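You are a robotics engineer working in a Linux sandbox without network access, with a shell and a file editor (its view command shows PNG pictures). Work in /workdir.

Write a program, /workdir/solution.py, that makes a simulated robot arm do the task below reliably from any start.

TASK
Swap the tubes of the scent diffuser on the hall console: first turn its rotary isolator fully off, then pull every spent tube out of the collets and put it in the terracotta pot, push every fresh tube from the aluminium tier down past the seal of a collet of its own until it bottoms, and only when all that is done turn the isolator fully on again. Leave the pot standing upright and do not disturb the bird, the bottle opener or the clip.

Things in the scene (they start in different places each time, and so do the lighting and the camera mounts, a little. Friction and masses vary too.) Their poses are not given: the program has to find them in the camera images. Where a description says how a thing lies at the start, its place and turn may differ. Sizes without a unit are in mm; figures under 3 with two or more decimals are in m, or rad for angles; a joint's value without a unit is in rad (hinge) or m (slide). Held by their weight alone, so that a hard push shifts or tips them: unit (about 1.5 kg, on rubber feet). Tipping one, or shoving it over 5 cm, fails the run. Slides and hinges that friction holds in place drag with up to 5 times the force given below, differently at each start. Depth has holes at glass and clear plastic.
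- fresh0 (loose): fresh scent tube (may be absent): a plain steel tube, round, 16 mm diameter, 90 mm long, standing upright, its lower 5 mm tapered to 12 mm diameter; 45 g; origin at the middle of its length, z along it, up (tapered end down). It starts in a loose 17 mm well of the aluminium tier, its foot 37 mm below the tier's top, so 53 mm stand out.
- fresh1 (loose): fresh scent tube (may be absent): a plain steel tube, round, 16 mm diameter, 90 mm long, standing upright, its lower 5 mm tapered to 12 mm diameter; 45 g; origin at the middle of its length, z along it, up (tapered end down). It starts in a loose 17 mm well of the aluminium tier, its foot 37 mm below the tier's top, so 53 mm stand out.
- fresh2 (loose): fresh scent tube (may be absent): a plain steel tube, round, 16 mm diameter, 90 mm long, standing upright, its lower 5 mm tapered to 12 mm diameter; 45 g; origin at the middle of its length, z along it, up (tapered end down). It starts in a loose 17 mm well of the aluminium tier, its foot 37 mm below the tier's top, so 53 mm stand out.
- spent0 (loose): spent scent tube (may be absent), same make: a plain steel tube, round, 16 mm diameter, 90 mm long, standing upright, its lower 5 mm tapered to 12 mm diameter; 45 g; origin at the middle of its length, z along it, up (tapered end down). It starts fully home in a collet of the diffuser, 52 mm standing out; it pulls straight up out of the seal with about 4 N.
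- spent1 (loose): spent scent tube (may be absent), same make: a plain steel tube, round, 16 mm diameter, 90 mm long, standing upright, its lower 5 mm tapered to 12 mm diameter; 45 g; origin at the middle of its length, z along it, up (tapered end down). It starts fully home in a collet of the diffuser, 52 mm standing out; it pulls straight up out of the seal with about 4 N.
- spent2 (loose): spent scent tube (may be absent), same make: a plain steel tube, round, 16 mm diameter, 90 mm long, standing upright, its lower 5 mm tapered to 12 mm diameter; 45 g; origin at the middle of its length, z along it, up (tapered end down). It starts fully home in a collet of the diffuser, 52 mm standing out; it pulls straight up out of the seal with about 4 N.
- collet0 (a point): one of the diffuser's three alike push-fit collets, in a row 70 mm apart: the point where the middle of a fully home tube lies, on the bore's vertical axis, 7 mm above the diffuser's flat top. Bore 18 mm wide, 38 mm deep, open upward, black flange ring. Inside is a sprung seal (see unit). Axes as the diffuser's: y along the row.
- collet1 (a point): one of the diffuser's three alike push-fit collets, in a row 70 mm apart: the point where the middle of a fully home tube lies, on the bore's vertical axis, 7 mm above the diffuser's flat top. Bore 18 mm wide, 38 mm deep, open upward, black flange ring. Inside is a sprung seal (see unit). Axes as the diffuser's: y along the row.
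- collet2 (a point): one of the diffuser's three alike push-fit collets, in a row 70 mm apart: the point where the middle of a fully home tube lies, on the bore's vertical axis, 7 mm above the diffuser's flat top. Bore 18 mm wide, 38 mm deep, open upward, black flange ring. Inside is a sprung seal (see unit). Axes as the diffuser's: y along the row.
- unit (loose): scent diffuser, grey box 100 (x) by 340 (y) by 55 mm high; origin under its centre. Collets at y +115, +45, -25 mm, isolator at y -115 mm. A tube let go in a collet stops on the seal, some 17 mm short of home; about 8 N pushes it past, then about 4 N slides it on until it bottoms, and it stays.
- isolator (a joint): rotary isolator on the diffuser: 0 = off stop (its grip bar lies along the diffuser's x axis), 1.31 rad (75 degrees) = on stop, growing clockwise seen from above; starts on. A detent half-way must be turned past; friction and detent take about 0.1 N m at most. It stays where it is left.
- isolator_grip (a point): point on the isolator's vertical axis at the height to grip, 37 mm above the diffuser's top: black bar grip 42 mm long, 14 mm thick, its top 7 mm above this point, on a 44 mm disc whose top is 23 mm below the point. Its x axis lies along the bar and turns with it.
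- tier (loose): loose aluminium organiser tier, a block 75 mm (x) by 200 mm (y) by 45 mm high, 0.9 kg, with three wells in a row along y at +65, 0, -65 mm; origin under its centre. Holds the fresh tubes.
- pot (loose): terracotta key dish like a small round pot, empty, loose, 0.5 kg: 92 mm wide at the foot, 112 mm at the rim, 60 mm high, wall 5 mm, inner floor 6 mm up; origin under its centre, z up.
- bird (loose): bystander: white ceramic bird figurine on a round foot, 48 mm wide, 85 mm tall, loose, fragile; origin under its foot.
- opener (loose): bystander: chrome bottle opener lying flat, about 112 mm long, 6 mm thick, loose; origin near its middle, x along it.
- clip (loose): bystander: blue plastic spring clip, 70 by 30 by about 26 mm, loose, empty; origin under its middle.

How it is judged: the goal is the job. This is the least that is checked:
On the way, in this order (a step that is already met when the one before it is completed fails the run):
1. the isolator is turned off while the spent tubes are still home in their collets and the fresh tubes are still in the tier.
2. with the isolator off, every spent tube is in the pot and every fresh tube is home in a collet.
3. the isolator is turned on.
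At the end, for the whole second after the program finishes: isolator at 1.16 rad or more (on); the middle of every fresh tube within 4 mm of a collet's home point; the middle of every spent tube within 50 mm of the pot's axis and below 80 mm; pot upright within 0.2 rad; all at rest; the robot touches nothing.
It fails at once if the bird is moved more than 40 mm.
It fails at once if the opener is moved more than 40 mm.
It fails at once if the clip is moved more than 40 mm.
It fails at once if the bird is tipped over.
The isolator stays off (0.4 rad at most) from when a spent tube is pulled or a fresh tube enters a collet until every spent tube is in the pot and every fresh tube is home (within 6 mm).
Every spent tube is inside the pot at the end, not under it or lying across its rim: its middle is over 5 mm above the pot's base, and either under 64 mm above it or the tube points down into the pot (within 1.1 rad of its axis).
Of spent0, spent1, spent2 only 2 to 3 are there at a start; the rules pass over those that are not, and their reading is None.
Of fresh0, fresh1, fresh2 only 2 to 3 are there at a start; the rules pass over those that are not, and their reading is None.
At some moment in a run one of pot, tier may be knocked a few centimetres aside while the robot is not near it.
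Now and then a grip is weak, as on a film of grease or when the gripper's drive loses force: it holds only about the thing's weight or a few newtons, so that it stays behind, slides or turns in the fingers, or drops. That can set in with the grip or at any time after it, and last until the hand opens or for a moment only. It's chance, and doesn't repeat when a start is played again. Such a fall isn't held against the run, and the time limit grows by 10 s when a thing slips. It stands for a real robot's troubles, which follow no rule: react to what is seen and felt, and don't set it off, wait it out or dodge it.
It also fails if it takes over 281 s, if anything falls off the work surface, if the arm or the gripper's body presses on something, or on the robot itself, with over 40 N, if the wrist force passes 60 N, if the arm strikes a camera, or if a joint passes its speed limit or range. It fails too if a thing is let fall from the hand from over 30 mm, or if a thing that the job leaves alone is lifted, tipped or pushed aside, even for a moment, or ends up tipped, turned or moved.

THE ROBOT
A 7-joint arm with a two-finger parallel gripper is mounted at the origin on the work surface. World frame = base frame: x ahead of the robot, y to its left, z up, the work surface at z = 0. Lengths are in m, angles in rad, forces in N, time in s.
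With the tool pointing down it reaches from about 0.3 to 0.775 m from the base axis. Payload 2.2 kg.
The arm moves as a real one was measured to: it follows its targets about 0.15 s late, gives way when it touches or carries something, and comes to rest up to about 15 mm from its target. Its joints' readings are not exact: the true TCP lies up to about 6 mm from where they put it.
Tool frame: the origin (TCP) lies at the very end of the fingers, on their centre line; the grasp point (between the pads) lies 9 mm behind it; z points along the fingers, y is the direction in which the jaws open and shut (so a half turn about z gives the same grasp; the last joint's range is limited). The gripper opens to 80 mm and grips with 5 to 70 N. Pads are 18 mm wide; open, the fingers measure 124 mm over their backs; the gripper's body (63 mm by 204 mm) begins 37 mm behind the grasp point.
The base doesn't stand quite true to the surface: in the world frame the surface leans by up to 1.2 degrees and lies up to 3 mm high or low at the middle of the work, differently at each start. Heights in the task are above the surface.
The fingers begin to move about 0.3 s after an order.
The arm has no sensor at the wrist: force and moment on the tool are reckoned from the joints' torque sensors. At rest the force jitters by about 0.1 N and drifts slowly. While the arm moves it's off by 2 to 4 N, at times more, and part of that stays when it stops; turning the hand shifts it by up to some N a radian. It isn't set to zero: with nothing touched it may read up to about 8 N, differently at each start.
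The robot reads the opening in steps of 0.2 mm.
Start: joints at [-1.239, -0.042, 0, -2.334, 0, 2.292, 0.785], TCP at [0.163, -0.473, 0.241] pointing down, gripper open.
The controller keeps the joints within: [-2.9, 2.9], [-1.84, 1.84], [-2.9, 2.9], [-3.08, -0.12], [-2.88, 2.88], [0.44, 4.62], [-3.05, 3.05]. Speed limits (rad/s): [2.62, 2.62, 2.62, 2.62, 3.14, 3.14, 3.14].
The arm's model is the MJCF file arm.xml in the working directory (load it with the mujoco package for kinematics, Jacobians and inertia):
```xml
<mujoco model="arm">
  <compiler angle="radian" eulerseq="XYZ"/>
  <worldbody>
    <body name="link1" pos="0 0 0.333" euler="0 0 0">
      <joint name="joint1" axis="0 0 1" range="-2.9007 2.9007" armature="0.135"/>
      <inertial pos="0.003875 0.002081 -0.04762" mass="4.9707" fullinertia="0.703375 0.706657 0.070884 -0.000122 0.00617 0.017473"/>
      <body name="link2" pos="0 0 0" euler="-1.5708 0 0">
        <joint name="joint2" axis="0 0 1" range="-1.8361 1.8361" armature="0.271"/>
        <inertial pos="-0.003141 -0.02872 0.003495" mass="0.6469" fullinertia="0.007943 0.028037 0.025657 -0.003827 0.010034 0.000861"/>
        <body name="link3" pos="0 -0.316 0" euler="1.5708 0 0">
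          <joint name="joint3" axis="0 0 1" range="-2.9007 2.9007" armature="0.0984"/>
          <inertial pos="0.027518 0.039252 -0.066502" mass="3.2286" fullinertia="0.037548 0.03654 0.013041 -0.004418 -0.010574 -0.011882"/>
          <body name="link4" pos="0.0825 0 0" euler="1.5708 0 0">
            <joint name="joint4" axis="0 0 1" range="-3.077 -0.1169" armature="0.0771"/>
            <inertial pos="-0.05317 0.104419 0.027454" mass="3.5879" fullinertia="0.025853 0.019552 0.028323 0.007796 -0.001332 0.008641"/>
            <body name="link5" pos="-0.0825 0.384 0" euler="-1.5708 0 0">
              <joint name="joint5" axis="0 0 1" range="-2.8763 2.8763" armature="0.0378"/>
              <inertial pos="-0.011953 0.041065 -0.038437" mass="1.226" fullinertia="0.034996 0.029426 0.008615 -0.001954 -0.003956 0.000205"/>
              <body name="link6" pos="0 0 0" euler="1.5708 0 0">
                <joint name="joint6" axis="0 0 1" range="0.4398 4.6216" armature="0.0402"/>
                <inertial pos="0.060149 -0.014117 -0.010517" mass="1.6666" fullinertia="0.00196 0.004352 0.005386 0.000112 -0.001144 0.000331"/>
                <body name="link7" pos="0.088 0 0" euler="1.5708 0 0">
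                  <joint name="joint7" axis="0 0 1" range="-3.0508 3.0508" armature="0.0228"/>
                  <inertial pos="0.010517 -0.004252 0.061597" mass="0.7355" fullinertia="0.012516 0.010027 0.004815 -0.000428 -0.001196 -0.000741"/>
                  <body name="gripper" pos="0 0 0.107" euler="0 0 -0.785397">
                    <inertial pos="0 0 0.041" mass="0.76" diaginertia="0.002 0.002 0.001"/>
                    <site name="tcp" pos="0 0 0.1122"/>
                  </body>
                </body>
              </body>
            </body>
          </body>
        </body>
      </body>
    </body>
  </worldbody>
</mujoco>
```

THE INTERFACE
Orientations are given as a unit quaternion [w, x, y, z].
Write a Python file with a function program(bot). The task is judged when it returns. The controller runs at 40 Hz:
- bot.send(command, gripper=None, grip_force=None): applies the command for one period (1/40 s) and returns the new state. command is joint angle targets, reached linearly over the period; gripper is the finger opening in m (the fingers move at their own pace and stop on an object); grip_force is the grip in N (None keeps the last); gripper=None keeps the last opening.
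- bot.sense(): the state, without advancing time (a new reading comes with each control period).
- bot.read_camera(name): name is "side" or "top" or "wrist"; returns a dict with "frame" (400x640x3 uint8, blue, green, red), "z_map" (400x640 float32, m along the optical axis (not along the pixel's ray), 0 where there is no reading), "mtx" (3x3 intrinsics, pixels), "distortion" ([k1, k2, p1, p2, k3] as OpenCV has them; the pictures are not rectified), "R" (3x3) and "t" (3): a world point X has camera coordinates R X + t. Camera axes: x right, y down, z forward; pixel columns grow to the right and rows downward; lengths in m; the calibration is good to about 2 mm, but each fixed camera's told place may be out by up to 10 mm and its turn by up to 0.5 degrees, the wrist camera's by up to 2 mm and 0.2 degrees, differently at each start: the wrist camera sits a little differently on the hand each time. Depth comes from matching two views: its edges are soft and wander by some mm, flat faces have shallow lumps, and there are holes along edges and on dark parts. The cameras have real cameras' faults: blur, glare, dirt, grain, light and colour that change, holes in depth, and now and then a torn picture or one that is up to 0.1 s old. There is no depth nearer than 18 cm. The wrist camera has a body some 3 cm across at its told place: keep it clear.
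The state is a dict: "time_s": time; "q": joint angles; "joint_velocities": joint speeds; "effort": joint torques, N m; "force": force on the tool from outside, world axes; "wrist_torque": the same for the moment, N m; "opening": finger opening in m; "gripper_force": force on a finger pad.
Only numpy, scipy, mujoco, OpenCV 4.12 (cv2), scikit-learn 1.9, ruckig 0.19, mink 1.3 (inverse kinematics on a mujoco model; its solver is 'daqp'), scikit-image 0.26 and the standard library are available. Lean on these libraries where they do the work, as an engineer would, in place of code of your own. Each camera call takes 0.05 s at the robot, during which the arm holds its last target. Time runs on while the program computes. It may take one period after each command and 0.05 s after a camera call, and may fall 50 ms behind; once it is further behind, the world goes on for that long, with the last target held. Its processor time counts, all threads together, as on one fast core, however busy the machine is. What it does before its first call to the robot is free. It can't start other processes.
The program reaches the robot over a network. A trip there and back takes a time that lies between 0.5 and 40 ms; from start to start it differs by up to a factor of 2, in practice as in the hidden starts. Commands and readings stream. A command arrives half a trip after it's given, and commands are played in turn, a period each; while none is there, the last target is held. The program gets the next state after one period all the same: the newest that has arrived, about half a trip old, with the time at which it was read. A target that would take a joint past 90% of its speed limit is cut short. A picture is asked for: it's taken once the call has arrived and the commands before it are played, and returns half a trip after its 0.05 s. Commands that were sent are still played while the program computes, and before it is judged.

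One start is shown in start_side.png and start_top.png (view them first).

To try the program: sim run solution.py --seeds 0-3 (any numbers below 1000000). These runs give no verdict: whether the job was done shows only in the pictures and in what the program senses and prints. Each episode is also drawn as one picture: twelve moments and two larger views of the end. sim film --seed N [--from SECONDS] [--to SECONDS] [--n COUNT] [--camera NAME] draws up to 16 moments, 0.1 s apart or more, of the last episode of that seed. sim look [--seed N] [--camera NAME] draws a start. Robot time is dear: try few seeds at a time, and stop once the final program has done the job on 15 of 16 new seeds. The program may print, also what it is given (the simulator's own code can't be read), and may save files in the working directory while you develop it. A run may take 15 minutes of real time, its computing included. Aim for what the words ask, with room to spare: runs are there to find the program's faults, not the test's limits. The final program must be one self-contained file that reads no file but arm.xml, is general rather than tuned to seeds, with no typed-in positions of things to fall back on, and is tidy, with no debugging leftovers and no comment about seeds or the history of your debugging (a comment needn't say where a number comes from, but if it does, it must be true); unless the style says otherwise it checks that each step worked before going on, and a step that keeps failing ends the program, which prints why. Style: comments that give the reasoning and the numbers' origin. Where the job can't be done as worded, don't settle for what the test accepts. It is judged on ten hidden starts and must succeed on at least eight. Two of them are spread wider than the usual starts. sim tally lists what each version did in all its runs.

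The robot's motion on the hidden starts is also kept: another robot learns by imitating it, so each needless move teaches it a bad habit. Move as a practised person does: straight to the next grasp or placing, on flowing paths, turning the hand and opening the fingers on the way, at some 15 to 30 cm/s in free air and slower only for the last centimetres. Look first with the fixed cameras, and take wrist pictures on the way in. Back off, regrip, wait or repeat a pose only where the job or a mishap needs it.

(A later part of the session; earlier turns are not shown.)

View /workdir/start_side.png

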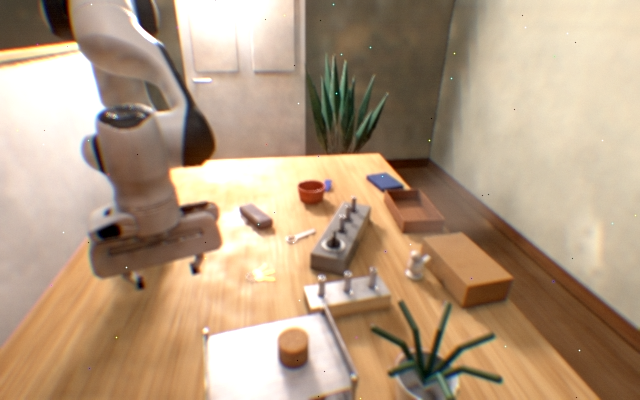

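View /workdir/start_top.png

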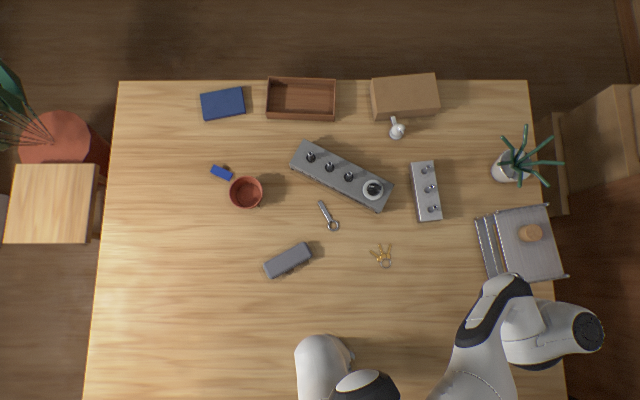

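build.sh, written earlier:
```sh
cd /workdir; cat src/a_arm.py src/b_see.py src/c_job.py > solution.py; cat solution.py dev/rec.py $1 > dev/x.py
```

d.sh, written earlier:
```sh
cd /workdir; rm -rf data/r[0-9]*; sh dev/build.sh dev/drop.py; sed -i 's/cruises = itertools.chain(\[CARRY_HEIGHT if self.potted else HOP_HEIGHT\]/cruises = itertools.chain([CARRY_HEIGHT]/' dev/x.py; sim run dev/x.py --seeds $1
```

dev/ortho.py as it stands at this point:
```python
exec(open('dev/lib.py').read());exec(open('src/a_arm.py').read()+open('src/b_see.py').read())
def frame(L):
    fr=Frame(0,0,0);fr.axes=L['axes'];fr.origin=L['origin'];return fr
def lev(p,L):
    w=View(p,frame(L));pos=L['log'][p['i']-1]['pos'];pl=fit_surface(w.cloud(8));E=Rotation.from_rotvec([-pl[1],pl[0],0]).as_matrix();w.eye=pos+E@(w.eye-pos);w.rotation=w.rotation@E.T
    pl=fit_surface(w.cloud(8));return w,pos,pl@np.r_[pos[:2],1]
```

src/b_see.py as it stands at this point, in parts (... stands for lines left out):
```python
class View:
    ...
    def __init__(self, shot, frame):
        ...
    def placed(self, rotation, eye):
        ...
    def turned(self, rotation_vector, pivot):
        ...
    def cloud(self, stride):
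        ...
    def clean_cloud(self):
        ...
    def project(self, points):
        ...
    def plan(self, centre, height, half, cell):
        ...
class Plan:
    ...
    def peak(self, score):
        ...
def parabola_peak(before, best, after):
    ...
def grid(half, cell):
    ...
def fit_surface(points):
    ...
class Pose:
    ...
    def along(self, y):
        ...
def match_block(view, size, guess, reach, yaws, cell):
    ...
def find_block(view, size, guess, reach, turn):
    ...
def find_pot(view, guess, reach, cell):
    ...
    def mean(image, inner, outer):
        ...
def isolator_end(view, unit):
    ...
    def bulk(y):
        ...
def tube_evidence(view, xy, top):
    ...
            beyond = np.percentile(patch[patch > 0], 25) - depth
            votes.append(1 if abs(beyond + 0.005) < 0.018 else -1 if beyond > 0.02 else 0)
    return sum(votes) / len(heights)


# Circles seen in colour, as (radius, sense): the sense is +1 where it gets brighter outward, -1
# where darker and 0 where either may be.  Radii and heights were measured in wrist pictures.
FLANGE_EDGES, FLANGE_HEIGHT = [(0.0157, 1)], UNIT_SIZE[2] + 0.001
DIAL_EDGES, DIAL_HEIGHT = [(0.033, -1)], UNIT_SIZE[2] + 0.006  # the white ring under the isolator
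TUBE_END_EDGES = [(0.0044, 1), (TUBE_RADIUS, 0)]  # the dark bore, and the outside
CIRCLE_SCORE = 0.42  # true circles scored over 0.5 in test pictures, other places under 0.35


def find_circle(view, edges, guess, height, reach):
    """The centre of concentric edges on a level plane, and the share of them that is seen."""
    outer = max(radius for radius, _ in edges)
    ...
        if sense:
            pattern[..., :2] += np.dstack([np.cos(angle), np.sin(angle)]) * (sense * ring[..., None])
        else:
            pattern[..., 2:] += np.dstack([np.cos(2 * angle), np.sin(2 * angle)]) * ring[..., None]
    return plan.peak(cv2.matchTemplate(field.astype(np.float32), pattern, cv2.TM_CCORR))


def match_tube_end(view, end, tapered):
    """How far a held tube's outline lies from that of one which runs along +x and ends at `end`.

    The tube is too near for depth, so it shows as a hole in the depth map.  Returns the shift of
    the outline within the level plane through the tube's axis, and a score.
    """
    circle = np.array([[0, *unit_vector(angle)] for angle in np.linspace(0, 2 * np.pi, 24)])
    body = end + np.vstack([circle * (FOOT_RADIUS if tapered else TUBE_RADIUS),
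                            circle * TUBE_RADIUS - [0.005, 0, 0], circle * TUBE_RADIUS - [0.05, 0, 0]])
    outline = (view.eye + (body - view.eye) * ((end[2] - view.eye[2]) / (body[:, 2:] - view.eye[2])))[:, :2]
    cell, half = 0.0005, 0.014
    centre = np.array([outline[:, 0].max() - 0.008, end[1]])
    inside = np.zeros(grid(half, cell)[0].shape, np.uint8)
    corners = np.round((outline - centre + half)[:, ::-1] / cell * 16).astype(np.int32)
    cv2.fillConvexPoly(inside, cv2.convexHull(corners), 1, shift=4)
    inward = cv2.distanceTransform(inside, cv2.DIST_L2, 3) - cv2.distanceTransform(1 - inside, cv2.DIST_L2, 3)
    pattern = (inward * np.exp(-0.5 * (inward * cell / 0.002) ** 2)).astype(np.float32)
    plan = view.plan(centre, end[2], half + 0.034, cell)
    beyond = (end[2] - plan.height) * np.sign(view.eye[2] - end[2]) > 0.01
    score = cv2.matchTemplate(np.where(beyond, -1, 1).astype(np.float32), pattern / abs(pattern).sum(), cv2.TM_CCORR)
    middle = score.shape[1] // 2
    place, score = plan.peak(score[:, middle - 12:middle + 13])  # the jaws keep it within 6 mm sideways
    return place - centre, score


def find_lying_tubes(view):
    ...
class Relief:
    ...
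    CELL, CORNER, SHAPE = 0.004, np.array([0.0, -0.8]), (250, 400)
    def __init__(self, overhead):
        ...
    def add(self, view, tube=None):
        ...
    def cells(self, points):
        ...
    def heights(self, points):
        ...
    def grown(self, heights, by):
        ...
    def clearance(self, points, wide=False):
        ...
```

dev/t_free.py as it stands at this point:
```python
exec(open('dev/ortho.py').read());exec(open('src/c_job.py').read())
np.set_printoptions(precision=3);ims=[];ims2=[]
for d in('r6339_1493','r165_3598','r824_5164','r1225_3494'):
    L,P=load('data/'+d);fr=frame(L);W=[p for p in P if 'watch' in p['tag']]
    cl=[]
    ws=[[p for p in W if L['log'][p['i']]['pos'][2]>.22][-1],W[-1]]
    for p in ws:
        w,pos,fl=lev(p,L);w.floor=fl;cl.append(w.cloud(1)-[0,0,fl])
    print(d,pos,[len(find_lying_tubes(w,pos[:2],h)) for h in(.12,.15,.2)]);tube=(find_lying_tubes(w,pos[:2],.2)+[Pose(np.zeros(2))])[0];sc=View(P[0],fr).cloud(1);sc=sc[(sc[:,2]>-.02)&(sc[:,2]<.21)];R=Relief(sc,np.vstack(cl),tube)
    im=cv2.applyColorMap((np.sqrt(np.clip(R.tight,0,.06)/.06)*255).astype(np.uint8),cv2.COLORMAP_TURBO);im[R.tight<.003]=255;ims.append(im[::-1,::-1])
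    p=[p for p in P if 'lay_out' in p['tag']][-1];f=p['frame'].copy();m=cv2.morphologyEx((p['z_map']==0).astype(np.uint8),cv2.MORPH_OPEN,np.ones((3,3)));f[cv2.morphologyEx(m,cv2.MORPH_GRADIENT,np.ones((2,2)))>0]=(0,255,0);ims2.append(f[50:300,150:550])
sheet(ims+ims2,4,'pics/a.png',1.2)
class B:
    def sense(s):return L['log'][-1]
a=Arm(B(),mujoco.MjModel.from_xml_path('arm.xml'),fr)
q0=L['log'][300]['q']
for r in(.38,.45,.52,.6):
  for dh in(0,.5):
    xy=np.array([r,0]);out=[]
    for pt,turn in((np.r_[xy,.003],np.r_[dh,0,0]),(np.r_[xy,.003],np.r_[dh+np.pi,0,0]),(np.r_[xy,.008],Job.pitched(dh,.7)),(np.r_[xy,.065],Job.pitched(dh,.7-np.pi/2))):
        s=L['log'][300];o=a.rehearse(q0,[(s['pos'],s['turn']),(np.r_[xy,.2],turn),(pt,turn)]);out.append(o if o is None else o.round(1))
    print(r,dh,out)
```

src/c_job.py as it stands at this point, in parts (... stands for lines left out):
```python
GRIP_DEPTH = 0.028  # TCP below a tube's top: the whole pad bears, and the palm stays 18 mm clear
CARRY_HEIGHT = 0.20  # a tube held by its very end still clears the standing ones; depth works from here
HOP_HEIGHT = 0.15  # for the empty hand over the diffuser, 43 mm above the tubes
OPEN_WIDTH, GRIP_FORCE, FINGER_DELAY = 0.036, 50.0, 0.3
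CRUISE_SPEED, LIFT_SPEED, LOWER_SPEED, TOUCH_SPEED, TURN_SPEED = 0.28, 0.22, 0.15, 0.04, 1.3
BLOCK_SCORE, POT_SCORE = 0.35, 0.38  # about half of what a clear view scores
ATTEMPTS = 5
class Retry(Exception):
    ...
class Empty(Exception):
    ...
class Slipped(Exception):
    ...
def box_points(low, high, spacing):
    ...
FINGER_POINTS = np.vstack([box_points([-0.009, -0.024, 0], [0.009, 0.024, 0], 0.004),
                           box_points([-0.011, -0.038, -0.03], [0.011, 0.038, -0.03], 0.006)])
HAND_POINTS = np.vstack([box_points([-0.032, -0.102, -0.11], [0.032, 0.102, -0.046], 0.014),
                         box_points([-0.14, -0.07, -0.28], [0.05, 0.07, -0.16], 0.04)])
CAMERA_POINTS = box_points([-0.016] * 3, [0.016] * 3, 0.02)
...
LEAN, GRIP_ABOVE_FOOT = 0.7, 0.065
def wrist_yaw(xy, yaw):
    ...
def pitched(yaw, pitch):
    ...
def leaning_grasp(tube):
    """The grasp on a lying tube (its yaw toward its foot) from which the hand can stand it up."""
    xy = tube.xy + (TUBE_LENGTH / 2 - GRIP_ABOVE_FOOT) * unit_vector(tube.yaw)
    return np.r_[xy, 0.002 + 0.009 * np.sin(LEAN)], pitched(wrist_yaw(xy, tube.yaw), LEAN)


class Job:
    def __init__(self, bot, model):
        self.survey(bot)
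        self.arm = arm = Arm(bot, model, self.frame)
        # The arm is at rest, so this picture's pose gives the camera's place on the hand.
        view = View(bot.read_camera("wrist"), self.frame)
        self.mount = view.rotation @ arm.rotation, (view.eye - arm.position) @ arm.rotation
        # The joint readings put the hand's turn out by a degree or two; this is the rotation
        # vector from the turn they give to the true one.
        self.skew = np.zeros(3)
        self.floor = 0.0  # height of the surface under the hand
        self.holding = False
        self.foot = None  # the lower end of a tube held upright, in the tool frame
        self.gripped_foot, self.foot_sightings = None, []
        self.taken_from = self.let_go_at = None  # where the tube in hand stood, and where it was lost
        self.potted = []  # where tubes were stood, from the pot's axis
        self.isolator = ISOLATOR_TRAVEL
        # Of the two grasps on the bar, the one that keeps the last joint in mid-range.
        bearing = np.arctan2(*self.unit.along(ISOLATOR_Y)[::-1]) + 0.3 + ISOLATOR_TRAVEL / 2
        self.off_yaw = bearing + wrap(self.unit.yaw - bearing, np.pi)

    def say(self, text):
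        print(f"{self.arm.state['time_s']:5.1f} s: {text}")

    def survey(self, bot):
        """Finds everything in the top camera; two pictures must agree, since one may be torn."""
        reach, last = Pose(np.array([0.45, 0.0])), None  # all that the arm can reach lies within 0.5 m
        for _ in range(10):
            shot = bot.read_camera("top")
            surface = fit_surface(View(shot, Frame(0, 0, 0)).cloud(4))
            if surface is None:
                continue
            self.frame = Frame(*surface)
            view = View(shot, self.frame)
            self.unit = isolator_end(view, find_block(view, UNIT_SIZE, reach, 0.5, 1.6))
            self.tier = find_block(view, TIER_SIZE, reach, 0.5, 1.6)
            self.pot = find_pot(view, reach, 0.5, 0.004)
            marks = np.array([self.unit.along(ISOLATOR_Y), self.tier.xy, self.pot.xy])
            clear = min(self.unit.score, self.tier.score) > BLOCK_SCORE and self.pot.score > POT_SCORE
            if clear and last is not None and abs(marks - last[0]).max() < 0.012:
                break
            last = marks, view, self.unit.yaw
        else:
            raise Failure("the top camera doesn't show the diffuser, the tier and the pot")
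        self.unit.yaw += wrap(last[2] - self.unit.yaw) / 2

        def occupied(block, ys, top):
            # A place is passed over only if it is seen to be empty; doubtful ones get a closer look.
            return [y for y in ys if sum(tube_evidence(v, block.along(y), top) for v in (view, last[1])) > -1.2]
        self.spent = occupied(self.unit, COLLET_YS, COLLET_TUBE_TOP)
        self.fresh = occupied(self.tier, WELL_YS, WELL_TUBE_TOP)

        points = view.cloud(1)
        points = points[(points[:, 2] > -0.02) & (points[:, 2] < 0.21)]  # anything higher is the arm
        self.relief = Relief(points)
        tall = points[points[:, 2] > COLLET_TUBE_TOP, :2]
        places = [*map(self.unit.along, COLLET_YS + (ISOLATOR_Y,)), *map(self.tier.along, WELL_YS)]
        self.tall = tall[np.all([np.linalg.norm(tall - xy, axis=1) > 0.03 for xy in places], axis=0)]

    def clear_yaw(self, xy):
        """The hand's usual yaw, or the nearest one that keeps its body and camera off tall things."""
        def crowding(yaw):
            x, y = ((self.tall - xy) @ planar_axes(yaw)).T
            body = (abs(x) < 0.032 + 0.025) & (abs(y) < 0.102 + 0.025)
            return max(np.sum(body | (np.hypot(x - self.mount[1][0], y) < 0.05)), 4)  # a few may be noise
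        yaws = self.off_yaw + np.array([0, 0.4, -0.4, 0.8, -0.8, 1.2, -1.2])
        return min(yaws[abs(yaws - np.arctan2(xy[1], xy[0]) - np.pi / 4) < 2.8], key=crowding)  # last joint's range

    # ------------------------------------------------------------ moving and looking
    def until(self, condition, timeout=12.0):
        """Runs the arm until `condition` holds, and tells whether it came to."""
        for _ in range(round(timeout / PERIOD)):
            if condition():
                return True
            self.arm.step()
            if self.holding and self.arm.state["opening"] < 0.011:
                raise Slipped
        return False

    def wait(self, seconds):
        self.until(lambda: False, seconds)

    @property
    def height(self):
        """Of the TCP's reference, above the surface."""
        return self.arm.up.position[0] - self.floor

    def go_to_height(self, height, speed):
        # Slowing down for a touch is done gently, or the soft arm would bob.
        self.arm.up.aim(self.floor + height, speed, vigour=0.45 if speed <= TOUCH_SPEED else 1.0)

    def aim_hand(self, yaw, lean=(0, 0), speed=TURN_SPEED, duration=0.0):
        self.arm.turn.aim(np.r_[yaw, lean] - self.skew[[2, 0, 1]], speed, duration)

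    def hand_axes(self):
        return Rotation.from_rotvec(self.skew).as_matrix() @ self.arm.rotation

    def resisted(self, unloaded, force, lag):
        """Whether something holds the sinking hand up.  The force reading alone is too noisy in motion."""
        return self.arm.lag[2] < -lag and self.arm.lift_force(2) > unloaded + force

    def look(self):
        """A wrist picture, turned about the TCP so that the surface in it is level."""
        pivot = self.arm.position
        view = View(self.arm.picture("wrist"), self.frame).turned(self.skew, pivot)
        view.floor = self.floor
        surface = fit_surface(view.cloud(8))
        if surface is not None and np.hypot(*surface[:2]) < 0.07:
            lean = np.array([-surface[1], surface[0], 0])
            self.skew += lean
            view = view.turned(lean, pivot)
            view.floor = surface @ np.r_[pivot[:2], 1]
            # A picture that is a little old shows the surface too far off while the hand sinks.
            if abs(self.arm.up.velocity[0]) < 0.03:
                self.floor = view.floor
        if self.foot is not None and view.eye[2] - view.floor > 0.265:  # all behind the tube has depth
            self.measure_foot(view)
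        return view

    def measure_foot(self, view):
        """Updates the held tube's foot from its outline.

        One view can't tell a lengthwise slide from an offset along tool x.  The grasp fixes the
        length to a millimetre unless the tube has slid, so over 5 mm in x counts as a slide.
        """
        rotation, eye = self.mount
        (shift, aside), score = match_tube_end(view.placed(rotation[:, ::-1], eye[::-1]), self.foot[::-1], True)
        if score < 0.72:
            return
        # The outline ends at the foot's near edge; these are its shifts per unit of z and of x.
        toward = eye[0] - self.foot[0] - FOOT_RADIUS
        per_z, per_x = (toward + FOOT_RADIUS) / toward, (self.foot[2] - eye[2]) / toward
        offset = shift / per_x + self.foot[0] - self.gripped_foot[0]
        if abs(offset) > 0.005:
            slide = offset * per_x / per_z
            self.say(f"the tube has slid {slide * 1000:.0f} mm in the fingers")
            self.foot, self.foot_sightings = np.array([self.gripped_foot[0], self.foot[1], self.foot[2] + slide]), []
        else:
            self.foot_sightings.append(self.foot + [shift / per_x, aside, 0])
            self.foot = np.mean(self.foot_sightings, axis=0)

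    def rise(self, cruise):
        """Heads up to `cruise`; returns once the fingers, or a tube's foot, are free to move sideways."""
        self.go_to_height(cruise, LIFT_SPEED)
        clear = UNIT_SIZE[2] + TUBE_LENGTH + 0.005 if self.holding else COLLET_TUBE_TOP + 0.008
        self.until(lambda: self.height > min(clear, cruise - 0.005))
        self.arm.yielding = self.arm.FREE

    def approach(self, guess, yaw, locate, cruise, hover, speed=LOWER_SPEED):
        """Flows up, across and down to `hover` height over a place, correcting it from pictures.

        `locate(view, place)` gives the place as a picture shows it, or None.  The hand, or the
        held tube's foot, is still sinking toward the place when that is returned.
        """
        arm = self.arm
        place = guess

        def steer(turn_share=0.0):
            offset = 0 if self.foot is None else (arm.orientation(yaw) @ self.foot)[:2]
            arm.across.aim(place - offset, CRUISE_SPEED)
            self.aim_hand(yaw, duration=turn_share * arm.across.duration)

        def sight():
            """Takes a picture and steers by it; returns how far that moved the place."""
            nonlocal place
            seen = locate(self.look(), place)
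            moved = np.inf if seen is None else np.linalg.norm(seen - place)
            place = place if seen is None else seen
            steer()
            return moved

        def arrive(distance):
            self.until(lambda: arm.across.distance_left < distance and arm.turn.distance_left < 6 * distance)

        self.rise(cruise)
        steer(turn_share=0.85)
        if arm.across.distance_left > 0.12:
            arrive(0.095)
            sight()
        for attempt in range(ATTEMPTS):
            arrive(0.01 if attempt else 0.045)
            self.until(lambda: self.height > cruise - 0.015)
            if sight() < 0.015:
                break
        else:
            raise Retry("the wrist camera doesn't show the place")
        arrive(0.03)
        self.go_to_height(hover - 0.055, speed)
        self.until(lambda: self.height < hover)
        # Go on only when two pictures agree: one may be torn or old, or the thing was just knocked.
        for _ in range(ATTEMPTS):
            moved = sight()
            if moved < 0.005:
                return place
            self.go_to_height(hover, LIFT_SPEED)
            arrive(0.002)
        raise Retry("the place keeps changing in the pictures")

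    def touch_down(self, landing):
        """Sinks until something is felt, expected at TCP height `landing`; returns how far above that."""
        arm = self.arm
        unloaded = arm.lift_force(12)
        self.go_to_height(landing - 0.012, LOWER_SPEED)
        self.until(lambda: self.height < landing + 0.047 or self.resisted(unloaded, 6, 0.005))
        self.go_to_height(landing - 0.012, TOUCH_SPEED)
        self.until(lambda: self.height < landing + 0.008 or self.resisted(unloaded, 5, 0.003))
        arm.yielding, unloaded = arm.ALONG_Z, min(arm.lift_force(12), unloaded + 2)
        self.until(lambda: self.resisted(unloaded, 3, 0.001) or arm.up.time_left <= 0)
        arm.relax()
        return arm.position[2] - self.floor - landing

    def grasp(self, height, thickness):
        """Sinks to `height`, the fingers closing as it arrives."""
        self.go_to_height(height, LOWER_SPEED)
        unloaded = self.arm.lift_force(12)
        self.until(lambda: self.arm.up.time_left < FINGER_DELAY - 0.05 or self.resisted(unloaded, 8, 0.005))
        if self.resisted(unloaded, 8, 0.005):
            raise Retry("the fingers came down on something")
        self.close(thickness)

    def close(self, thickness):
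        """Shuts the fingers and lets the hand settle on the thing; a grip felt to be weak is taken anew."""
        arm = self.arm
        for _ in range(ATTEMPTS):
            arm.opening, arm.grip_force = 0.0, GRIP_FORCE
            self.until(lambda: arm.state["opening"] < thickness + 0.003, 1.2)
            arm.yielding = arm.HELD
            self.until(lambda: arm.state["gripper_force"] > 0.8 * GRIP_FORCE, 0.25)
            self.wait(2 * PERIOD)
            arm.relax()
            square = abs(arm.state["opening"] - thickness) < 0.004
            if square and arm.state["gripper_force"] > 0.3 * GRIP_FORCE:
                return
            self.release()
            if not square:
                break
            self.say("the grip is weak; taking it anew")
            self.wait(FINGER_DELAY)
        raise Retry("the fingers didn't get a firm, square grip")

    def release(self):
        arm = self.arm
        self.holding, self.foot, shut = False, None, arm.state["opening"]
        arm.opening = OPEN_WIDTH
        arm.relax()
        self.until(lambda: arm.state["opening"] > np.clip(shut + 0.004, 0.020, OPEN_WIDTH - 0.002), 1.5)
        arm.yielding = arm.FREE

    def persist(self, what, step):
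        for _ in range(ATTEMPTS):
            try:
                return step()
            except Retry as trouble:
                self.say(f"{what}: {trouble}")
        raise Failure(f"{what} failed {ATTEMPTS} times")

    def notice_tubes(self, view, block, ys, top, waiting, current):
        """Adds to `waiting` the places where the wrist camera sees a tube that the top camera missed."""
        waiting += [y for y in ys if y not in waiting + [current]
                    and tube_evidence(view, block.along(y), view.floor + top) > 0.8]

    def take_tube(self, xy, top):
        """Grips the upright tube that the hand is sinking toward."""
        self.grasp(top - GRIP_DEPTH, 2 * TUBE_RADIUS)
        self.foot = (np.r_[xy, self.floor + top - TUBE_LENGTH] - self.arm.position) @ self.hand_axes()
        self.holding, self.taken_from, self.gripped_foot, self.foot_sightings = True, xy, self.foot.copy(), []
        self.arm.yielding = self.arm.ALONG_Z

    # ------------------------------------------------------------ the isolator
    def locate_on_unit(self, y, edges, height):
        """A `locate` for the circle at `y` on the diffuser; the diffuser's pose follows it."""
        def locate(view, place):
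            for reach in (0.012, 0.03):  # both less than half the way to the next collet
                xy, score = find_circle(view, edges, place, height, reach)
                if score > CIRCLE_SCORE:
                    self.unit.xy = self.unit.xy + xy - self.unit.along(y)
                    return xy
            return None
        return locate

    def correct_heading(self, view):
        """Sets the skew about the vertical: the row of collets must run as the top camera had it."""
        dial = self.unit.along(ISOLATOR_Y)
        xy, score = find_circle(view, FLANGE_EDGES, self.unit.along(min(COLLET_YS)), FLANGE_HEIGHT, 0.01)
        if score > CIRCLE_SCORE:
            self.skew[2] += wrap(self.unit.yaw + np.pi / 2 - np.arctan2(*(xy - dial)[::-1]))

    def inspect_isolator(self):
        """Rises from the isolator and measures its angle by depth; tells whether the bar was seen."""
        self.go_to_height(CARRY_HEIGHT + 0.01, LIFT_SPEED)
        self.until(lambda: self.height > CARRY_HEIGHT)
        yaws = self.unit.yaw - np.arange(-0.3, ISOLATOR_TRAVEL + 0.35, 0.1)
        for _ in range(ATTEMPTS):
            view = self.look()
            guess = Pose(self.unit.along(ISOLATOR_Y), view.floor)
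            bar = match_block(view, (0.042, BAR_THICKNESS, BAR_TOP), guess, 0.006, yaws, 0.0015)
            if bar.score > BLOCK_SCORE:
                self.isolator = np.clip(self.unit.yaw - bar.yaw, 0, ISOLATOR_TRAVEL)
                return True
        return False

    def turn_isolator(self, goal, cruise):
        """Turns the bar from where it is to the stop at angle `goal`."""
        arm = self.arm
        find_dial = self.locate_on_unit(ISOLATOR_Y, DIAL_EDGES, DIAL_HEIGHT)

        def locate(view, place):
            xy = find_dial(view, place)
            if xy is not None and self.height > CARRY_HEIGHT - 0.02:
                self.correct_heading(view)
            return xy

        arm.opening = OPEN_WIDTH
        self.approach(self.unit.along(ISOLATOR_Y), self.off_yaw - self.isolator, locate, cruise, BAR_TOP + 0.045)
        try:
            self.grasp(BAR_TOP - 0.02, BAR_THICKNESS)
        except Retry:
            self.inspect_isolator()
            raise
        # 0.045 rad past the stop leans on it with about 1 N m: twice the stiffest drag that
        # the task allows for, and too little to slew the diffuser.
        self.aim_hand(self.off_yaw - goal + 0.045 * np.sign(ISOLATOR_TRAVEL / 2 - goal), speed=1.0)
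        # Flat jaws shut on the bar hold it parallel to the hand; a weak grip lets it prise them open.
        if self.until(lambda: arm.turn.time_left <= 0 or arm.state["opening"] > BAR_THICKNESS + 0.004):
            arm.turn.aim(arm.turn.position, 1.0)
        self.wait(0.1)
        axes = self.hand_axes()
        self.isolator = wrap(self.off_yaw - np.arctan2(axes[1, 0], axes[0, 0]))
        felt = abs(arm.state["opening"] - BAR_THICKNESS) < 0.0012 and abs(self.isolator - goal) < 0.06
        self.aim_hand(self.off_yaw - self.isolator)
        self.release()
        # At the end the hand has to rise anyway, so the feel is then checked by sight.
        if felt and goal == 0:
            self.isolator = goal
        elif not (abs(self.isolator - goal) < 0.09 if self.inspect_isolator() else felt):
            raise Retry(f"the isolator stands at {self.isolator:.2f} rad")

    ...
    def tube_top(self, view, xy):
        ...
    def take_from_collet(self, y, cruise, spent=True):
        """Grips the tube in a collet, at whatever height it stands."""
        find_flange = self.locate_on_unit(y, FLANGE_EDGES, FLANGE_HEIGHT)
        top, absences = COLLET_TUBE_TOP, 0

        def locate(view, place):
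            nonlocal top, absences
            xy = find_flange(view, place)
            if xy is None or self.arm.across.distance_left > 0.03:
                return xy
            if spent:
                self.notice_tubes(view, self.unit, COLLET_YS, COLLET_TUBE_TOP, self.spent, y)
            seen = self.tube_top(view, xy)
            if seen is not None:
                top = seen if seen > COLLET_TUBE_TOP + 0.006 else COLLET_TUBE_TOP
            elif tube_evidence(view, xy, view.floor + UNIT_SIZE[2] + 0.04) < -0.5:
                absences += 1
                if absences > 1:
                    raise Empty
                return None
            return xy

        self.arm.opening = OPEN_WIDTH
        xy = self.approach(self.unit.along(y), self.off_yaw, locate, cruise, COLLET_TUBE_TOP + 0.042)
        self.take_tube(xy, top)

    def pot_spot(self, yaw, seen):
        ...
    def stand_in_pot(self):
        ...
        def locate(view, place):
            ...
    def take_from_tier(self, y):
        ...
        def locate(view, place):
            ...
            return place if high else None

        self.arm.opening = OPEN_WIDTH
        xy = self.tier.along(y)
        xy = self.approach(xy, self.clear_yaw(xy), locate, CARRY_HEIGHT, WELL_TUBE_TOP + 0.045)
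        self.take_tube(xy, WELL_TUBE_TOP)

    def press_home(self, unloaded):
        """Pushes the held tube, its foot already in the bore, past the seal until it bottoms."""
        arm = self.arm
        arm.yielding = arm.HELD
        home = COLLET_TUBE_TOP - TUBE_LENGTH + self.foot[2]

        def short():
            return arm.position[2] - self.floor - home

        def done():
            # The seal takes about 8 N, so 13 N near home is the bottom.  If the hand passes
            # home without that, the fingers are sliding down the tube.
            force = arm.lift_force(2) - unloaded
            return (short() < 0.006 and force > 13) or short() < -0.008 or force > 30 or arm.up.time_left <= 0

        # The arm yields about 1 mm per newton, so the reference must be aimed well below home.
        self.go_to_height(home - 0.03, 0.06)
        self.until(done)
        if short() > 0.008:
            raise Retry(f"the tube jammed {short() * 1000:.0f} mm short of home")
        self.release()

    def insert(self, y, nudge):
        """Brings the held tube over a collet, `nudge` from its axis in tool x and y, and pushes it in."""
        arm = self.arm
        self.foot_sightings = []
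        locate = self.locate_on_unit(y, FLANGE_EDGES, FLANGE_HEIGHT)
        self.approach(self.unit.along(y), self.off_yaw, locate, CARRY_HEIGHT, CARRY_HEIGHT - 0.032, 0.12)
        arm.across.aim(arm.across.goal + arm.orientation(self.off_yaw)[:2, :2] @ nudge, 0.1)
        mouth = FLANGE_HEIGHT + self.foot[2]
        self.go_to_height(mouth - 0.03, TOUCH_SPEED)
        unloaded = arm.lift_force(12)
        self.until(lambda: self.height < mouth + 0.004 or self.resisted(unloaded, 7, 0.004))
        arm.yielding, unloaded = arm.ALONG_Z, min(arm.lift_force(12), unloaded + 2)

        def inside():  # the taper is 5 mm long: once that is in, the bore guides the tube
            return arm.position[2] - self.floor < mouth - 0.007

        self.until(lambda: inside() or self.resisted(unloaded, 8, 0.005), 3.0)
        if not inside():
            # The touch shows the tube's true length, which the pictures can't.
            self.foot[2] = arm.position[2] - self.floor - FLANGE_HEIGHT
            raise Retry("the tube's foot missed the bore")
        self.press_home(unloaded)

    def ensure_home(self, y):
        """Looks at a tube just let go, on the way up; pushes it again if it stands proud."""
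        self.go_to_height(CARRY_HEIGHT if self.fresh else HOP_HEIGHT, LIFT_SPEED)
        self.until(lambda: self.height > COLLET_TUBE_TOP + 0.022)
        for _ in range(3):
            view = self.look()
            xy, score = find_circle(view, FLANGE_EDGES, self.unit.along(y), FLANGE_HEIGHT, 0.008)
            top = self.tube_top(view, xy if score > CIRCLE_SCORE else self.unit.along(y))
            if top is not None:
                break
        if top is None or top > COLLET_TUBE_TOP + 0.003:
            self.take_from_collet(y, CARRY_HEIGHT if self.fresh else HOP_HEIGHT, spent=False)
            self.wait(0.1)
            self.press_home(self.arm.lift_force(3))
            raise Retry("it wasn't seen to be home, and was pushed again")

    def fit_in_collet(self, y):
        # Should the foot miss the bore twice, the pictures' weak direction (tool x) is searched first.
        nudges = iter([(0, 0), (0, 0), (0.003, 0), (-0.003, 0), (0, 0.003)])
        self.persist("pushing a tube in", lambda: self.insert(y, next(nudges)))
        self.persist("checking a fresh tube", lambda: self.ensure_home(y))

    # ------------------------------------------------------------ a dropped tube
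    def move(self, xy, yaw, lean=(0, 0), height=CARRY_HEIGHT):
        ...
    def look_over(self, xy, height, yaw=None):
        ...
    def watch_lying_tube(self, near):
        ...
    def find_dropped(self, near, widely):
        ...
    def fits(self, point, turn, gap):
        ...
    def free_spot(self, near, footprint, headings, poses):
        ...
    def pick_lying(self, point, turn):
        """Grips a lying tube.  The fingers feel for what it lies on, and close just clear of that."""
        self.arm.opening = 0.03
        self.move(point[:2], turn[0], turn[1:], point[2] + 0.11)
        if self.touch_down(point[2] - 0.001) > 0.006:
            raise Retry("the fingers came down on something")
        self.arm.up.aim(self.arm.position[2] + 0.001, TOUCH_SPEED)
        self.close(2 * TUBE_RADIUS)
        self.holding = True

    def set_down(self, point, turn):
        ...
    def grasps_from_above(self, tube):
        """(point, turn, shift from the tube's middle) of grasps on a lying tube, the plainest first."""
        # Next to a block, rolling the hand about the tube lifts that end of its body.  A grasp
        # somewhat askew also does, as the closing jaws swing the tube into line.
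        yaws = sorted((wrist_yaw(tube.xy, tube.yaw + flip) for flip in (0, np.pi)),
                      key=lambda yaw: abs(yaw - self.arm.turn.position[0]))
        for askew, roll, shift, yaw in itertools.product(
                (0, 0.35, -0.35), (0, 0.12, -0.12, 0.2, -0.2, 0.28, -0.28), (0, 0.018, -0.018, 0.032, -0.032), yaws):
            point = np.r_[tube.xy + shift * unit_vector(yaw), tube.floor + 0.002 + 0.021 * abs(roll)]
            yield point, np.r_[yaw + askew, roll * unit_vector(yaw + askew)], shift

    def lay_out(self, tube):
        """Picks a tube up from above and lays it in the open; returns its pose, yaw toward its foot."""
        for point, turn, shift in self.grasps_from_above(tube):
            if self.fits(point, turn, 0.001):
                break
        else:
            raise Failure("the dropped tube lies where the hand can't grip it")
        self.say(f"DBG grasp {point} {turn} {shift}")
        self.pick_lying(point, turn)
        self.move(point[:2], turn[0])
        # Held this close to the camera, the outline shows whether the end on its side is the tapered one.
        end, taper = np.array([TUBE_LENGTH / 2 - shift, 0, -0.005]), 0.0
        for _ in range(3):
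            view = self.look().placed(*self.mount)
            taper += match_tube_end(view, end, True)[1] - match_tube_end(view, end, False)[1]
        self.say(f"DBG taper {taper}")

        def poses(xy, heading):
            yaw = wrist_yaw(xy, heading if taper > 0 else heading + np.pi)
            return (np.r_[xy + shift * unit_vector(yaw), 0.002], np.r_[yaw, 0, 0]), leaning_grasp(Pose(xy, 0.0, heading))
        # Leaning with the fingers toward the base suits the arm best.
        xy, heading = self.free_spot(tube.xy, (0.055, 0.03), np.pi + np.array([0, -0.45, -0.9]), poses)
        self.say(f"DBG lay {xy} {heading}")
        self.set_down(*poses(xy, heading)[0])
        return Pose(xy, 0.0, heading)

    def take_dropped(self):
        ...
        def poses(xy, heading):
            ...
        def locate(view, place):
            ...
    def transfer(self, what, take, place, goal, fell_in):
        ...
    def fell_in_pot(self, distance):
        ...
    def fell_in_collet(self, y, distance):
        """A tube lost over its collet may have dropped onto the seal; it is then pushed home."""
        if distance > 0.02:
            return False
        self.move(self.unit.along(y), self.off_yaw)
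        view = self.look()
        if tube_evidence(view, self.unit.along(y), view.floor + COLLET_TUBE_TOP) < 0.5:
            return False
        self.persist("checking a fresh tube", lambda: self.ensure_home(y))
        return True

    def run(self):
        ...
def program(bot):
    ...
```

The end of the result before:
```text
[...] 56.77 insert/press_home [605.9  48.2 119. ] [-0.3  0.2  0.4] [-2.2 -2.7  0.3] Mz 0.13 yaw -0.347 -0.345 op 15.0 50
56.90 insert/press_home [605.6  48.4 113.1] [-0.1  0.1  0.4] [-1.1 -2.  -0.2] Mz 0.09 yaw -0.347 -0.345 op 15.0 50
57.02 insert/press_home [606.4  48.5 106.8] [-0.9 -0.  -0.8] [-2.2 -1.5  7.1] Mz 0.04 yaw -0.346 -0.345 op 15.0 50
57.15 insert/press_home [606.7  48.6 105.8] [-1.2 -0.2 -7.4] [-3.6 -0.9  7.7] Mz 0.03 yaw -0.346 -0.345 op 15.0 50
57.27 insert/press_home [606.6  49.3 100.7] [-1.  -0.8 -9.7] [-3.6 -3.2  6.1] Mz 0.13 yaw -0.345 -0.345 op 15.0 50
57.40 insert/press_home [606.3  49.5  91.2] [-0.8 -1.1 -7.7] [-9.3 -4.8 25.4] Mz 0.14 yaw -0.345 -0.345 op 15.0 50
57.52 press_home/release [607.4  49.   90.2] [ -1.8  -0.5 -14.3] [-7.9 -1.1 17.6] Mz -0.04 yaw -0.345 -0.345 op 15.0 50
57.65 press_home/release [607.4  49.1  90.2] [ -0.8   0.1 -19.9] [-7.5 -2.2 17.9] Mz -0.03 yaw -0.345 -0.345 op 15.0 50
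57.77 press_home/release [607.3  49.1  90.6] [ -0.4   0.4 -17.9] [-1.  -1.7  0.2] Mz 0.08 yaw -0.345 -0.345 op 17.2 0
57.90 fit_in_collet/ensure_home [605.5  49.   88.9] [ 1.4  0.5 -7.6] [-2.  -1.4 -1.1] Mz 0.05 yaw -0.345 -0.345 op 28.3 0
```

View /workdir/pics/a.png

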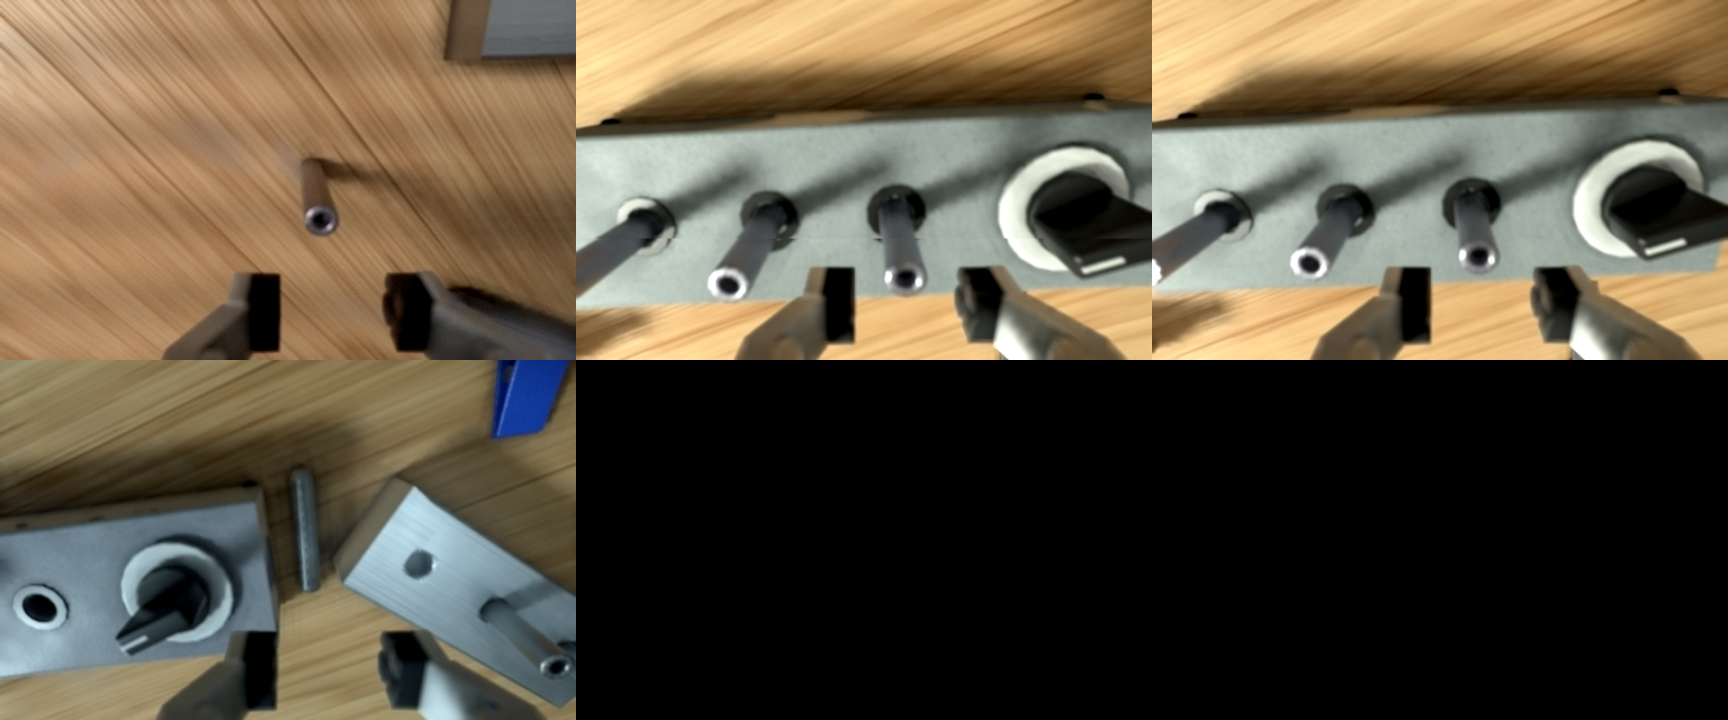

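```bash
cd /workdir; python - <<'E'
s=open('src/b_see.py').read()
a=s.index("FLANGE_EDGES, FLANGE_HEIGHT =");b=s.index("TUBE_END_EDGES =")
s=s[:a]+'''FLANGE_HEIGHT = UNIT_SIZE[2] + 0.001
FLANGE_LOOKS = [([(0.0157, 1)], FLANGE_HEIGHT), ([(0.0157, -1)], FLANGE_HEIGHT)]  # black, or white with glare
DIAL_LOOKS = [([(0.033, -1)], UNIT_SIZE[2] + 0.006), ([(0.022, 1)], UNIT_SIZE[2] + 0.014)]  # white ring, black disc
'''+s[b:]
s=s.replace('''def match_tube_end''','''def find_on_unit(view, y, guess, reach):
    """The centre of the collet or the isolator at `y` on the diffuser; None if it isn't seen."""
    for edges, height in DIAL_LOOKS if y == ISOLATOR_Y else FLANGE_LOOKS:
        xy, score = find_circle(view, edges, guess, height, reach)
        if score > CIRCLE_SCORE:
            return xy
    return None


def match_tube_end''')
open('src/b_see.py','w').write(s)
s=open('src/c_job.py').read()
a=s.index("    def locate_on_unit");b=s.index("    def inspect_isolator")
s=s[:a]+'''    def locate_on_unit(self, view, y):
        """Where the collet or isolator at `y` is, or None; the diffuser's pose follows it.

        If glare or dirt hides it, its neighbours in the row stand in for it.
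        """
        row = sorted((m for m in COLLET_YS + (ISOLATOR_Y,) if abs(m - y) < 0.1), key=lambda m: abs(m - y))
        for reach, mark in [(0.012, y), (0.03, y)] + [(0.012, mark) for mark in row[1:]]:
            xy = find_on_unit(view, mark, self.unit.along(mark), reach)
            if xy is not None:
                self.unit.xy = self.unit.xy + xy - self.unit.along(mark)
                return self.unit.along(y)
        return None

    def correct_heading(self, view):
        """Sets the skew about the vertical: the row of collets must run as the top camera had it."""
        xy = find_on_unit(view, min(COLLET_YS), self.unit.along(min(COLLET_YS)), 0.01)
        if xy is not None:
            heading = np.arctan2(*(xy - self.unit.along(ISOLATOR_Y))[::-1])
            self.skew[2] += np.clip(wrap(self.unit.yaw + np.pi / 2 - heading), -0.06, 0.06)

'''+s[b:]
s=s.replace("""        find_dial = self.locate_on_unit(ISOLATOR_Y, DIAL_EDGES, DIAL_HEIGHT)
""","").replace("find_dial(view, place)","self.locate_on_unit(view, ISOLATOR_Y)")
s=s.replace("        find_flange = self.locate_on_unit(y, FLANGE_EDGES, FLANGE_HEIGHT)\n","").replace("find_flange(view, place)","self.locate_on_unit(view, y)")
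s=s.replace("""        locate = self.locate_on_unit(y, FLANGE_EDGES, FLANGE_HEIGHT)
        self.approach(self.unit.along(y), self.off_yaw, locate, CARRY_HEIGHT, CARRY_HEIGHT - 0.032, 0.12)
""","""        self.approach(self.unit.along(y), self.off_yaw, lambda view, _: self.locate_on_unit(view, y),
                      CARRY_HEIGHT, CARRY_HEIGHT - 0.032, speed=0.12)
""")
a=s.index("    def press_home");b=s.index("    def insert")
s=s[:a]+'''    def press_home(self, unloaded):
        """Pushes the held tube, its foot already in the bore, past the seal until it bottoms."""
        arm = self.arm
        arm.yielding = arm.HELD
        home = self.floor + COLLET_TUBE_TOP - TUBE_LENGTH + self.foot[2]
        # The arm yields about 1 mm per newton, so the reference must be aimed well below home.
        arm.up.aim(home - 0.03, 0.05)
        while True:
            before = arm.position[2]
            self.wait(PERIOD)
            short, force = arm.position[2] - home, arm.lift_force(2) - unloaded
            # The seal takes about 8 N, so a standstill under 13 N near home is the bottom.  If the
            # hand passes home without that, the fingers are sliding down the tube.
            self.bottomed = short < 0.006 and force > 13 and before - arm.position[2] < 0.0003
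            if self.bottomed or short < -0.008 or force > 30 or arm.up.time_left <= 0:
                break
        if short > 0.008:
            raise Retry(f"the tube jammed {short * 1000:.0f} mm short of home")
        self.bottomed |= abs(short) < 0.003 and force > 13
        self.release()

'''+s[b:]
a=s.index("    def ensure_home");b=s.index("    def fit_in_collet")
s=s[:a]+'''    def ensure_home(self, y):
        """A tube must both be felt to bottom and be seen down, on the way up; else it is pushed again."""
        cruise = CARRY_HEIGHT if self.fresh else HOP_HEIGHT
        self.go_to_height(cruise, LIFT_SPEED)
        self.until(lambda: self.height > COLLET_TUBE_TOP + 0.022)
        for _ in range(3 if self.bottomed else 0):
            view = self.look()
            xy = self.locate_on_unit(view, y)
            top = None if xy is None else self.tube_top(view, xy)
            # The tube's play in the bore blurs this by 4 mm; one stuck on the seal is 17 mm higher.
            if top is not None and top < COLLET_TUBE_TOP + 0.006:
                return
        self.take_from_collet(y, cruise, spent=False)
        self.wait(0.1)
        self.press_home(self.arm.lift_force(3))
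        raise Retry("it wasn't surely home, and was pushed again")

'''+s[b:]
s=s.replace("        self.isolator = ISOLATOR_TRAVEL\n","        self.bottomed = False  # whether the last push was felt to reach the bottom of the bore\n        self.isolator = ISOLATOR_TRAVEL\n")
s=s.replace("""            return False
        self.persist("checking a fresh tube\"""","""            return False
        self.bottomed = False
        self.persist("checking a fresh tube\"""")
s=s.replace("        self.arm.up.aim(self.arm.position[2] + 0.001, TOUCH_SPEED)\n","").replace("The fingers feel for what it lies on, and close just clear of that.","The fingers feel for what it lies on, and close along that.")
s=s.replace("(0, 0.018, -0.018, 0.032, -0.032), yaws","(0, 0.018, -0.018, 0.032), yaws")
s=s.replace("        for _ in range(3):\n            view = self.look().placed","        for _ in range(5):\n            view = self.look().placed")
import re
s=re.sub(r' +self.say\(f"DBG[^\n]*\n','',s)
open('src/c_job.py','w').write(s)
E
rm -rf data/r[0-9]*; sh dev/build.sh; time sim run dev/x.py --seeds 20-27
```

```text
seed 20: ran (47.73 s, 0.4 s of it while the program computed)
  peaks (forces smoothed over 0.04 s; joint_speed as a share of its limit): {'wrist_N': 20.36, 'joint_speed': 0.32}
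  printed:
      6.5 s: isolator off
      9.2 s: a spent tube slipped from the fingers
     11.7 s: a spent tube slipped from the fingers
     17.2 s: spent tube in the pot
     25.0 s: spent tube in the pot
     33.4 s: fresh tube home
     40.9 s: fresh tube home
     46.3 s: isolator on, at 1.28 rad; done
    saved data/r4331_1904
seed 21: ran (60.11 s, 0.45 s of it while the program computed)
  peaks (forces smoothed over 0.04 s; joint_speed as a share of its limit): {'wrist_N': 19.85, 'joint_speed': 0.32}
  printed:
      7.5 s: isolator off
     13.1 s: spent tube in the pot
     19.3 s: spent tube in the pot
     24.8 s: standing a tube in the pot: the tube met something 88 mm above the pot's floor
     25.7 s: the tube has slid 18 mm in the fingers
     27.9 s: spent tube in the pot
     36.3 s: fresh tube home
     44.3 s: fresh tube home
     53.2 s: fresh tube home
     58.6 s: isolator on, at 1.28 rad; done
    saved data/r4116_1497
seed 22: ran (62.81 s, 0.42 s of it while the program computed)
  peaks (forces smoothed over 0.04 s; joint_speed as a share of its limit): {'wrist_N': 21.06, 'joint_speed': 0.32}
  printed:
      6.8 s: isolator off
     13.0 s: spent tube in the pot
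     20.9 s: spent tube in the pot
     29.0 s: spent tube in the pot
     38.6 s: fresh tube home
     46.9 s: fresh tube home
     55.9 s: fresh tube home
     61.3 s: isolator on, at 1.25 rad; done
    saved data/r1009_3727
seed 23: ran (51.95 s, 0.42 s of it while the program computed)
  peaks (forces smoothed over 0.04 s; joint_speed as a share of its limit): {'wrist_N': 21.36, 'joint_speed': 0.32}
  printed:
      6.7 s: isolator off
     12.6 s: spent tube in the pot
     19.2 s: spent tube in the pot
     25.8 s: spent tube in the pot
     35.8 s: fresh tube home
     45.1 s: fresh tube home
     50.5 s: isolator on, at 1.30 rad; done
    saved data/r4506_1833
seed 24: ran (46.3 s, 0.28 s of it while the program computed)
  peaks (forces smoothed over 0.04 s; joint_speed as a share of its limit): {'wrist_N': 19.64, 'joint_speed': 0.34}
  printed:
      7.0 s: isolator off
     13.1 s: spent tube in the pot
     21.1 s: spent tube in the pot
     30.7 s: fresh tube home
     39.4 s: fresh tube home
     44.9 s: isolator on, at 1.31 rad; done
    saved data/r1090_1115
seed 25: ran (42.42 s, 0.4 s of it while the program computed)
  peaks (forces smoothed over 0.04 s; joint_speed as a share of its limit): {'wrist_N': 20.7, 'joint_speed': 0.34}
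  printed:
      6.2 s: isolator off
     11.8 s: spent tube in the pot
     18.4 s: spent tube in the pot
     27.7 s: fresh tube home
     35.6 s: fresh tube home
     40.9 s: isolator on, at 1.29 rad; done
    saved data/r2099_3687
seed 26: ran (57.71 s, 0.32 s of it while the program computed)
  peaks (forces smoothed over 0.04 s; joint_speed as a share of its limit): {'wrist_N': 20.31, 'joint_speed': 0.32}
  printed:
      6.8 s: isolator off
     12.2 s: spent tube in the pot
     18.9 s: spent tube in the pot
     26.0 s: spent tube in the pot
     34.5 s: fresh tube home
     42.2 s: fresh tube home
     50.9 s: fresh tube home
     56.3 s: isolator on, at 1.30 rad; done
    saved data/r1869_2304
seed 27: ran (44.61 s, 0.28 s of it while the program computed)
  peaks (forces smoothed over 0.04 s; joint_speed as a share of its limit): {'wrist_N': 19.86, 'joint_speed': 0.32}
  printed:
      6.6 s: isolator off
     12.6 s: spent tube in the pot
     19.4 s: spent tube in the pot
     29.4 s: fresh tube home
     37.9 s: fresh tube home
     43.2 s: isolator on, at 1.31 rad; done
    saved data/r406_1533
seed 20 drawn, picture: /workdir/pics/film_55_20.png
seed 21 drawn, picture: /workdir/pics/film_55_21.png
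seed 22 drawn, picture: /workdir/pics/film_55_22.png
seed 23 drawn, picture: /workdir/pics/film_55_23.png
seed 24 drawn, picture: /workdir/pics/film_55_24.png
seed 25 drawn, picture: /workdir/pics/film_55_25.png
seed 26 drawn, picture: /workdir/pics/film_55_26.png
seed 27 drawn, picture: /workdir/pics/film_55_27.png
8 run

real	7m6.588s
user	0m0.048s
sys	0m0.010s
```

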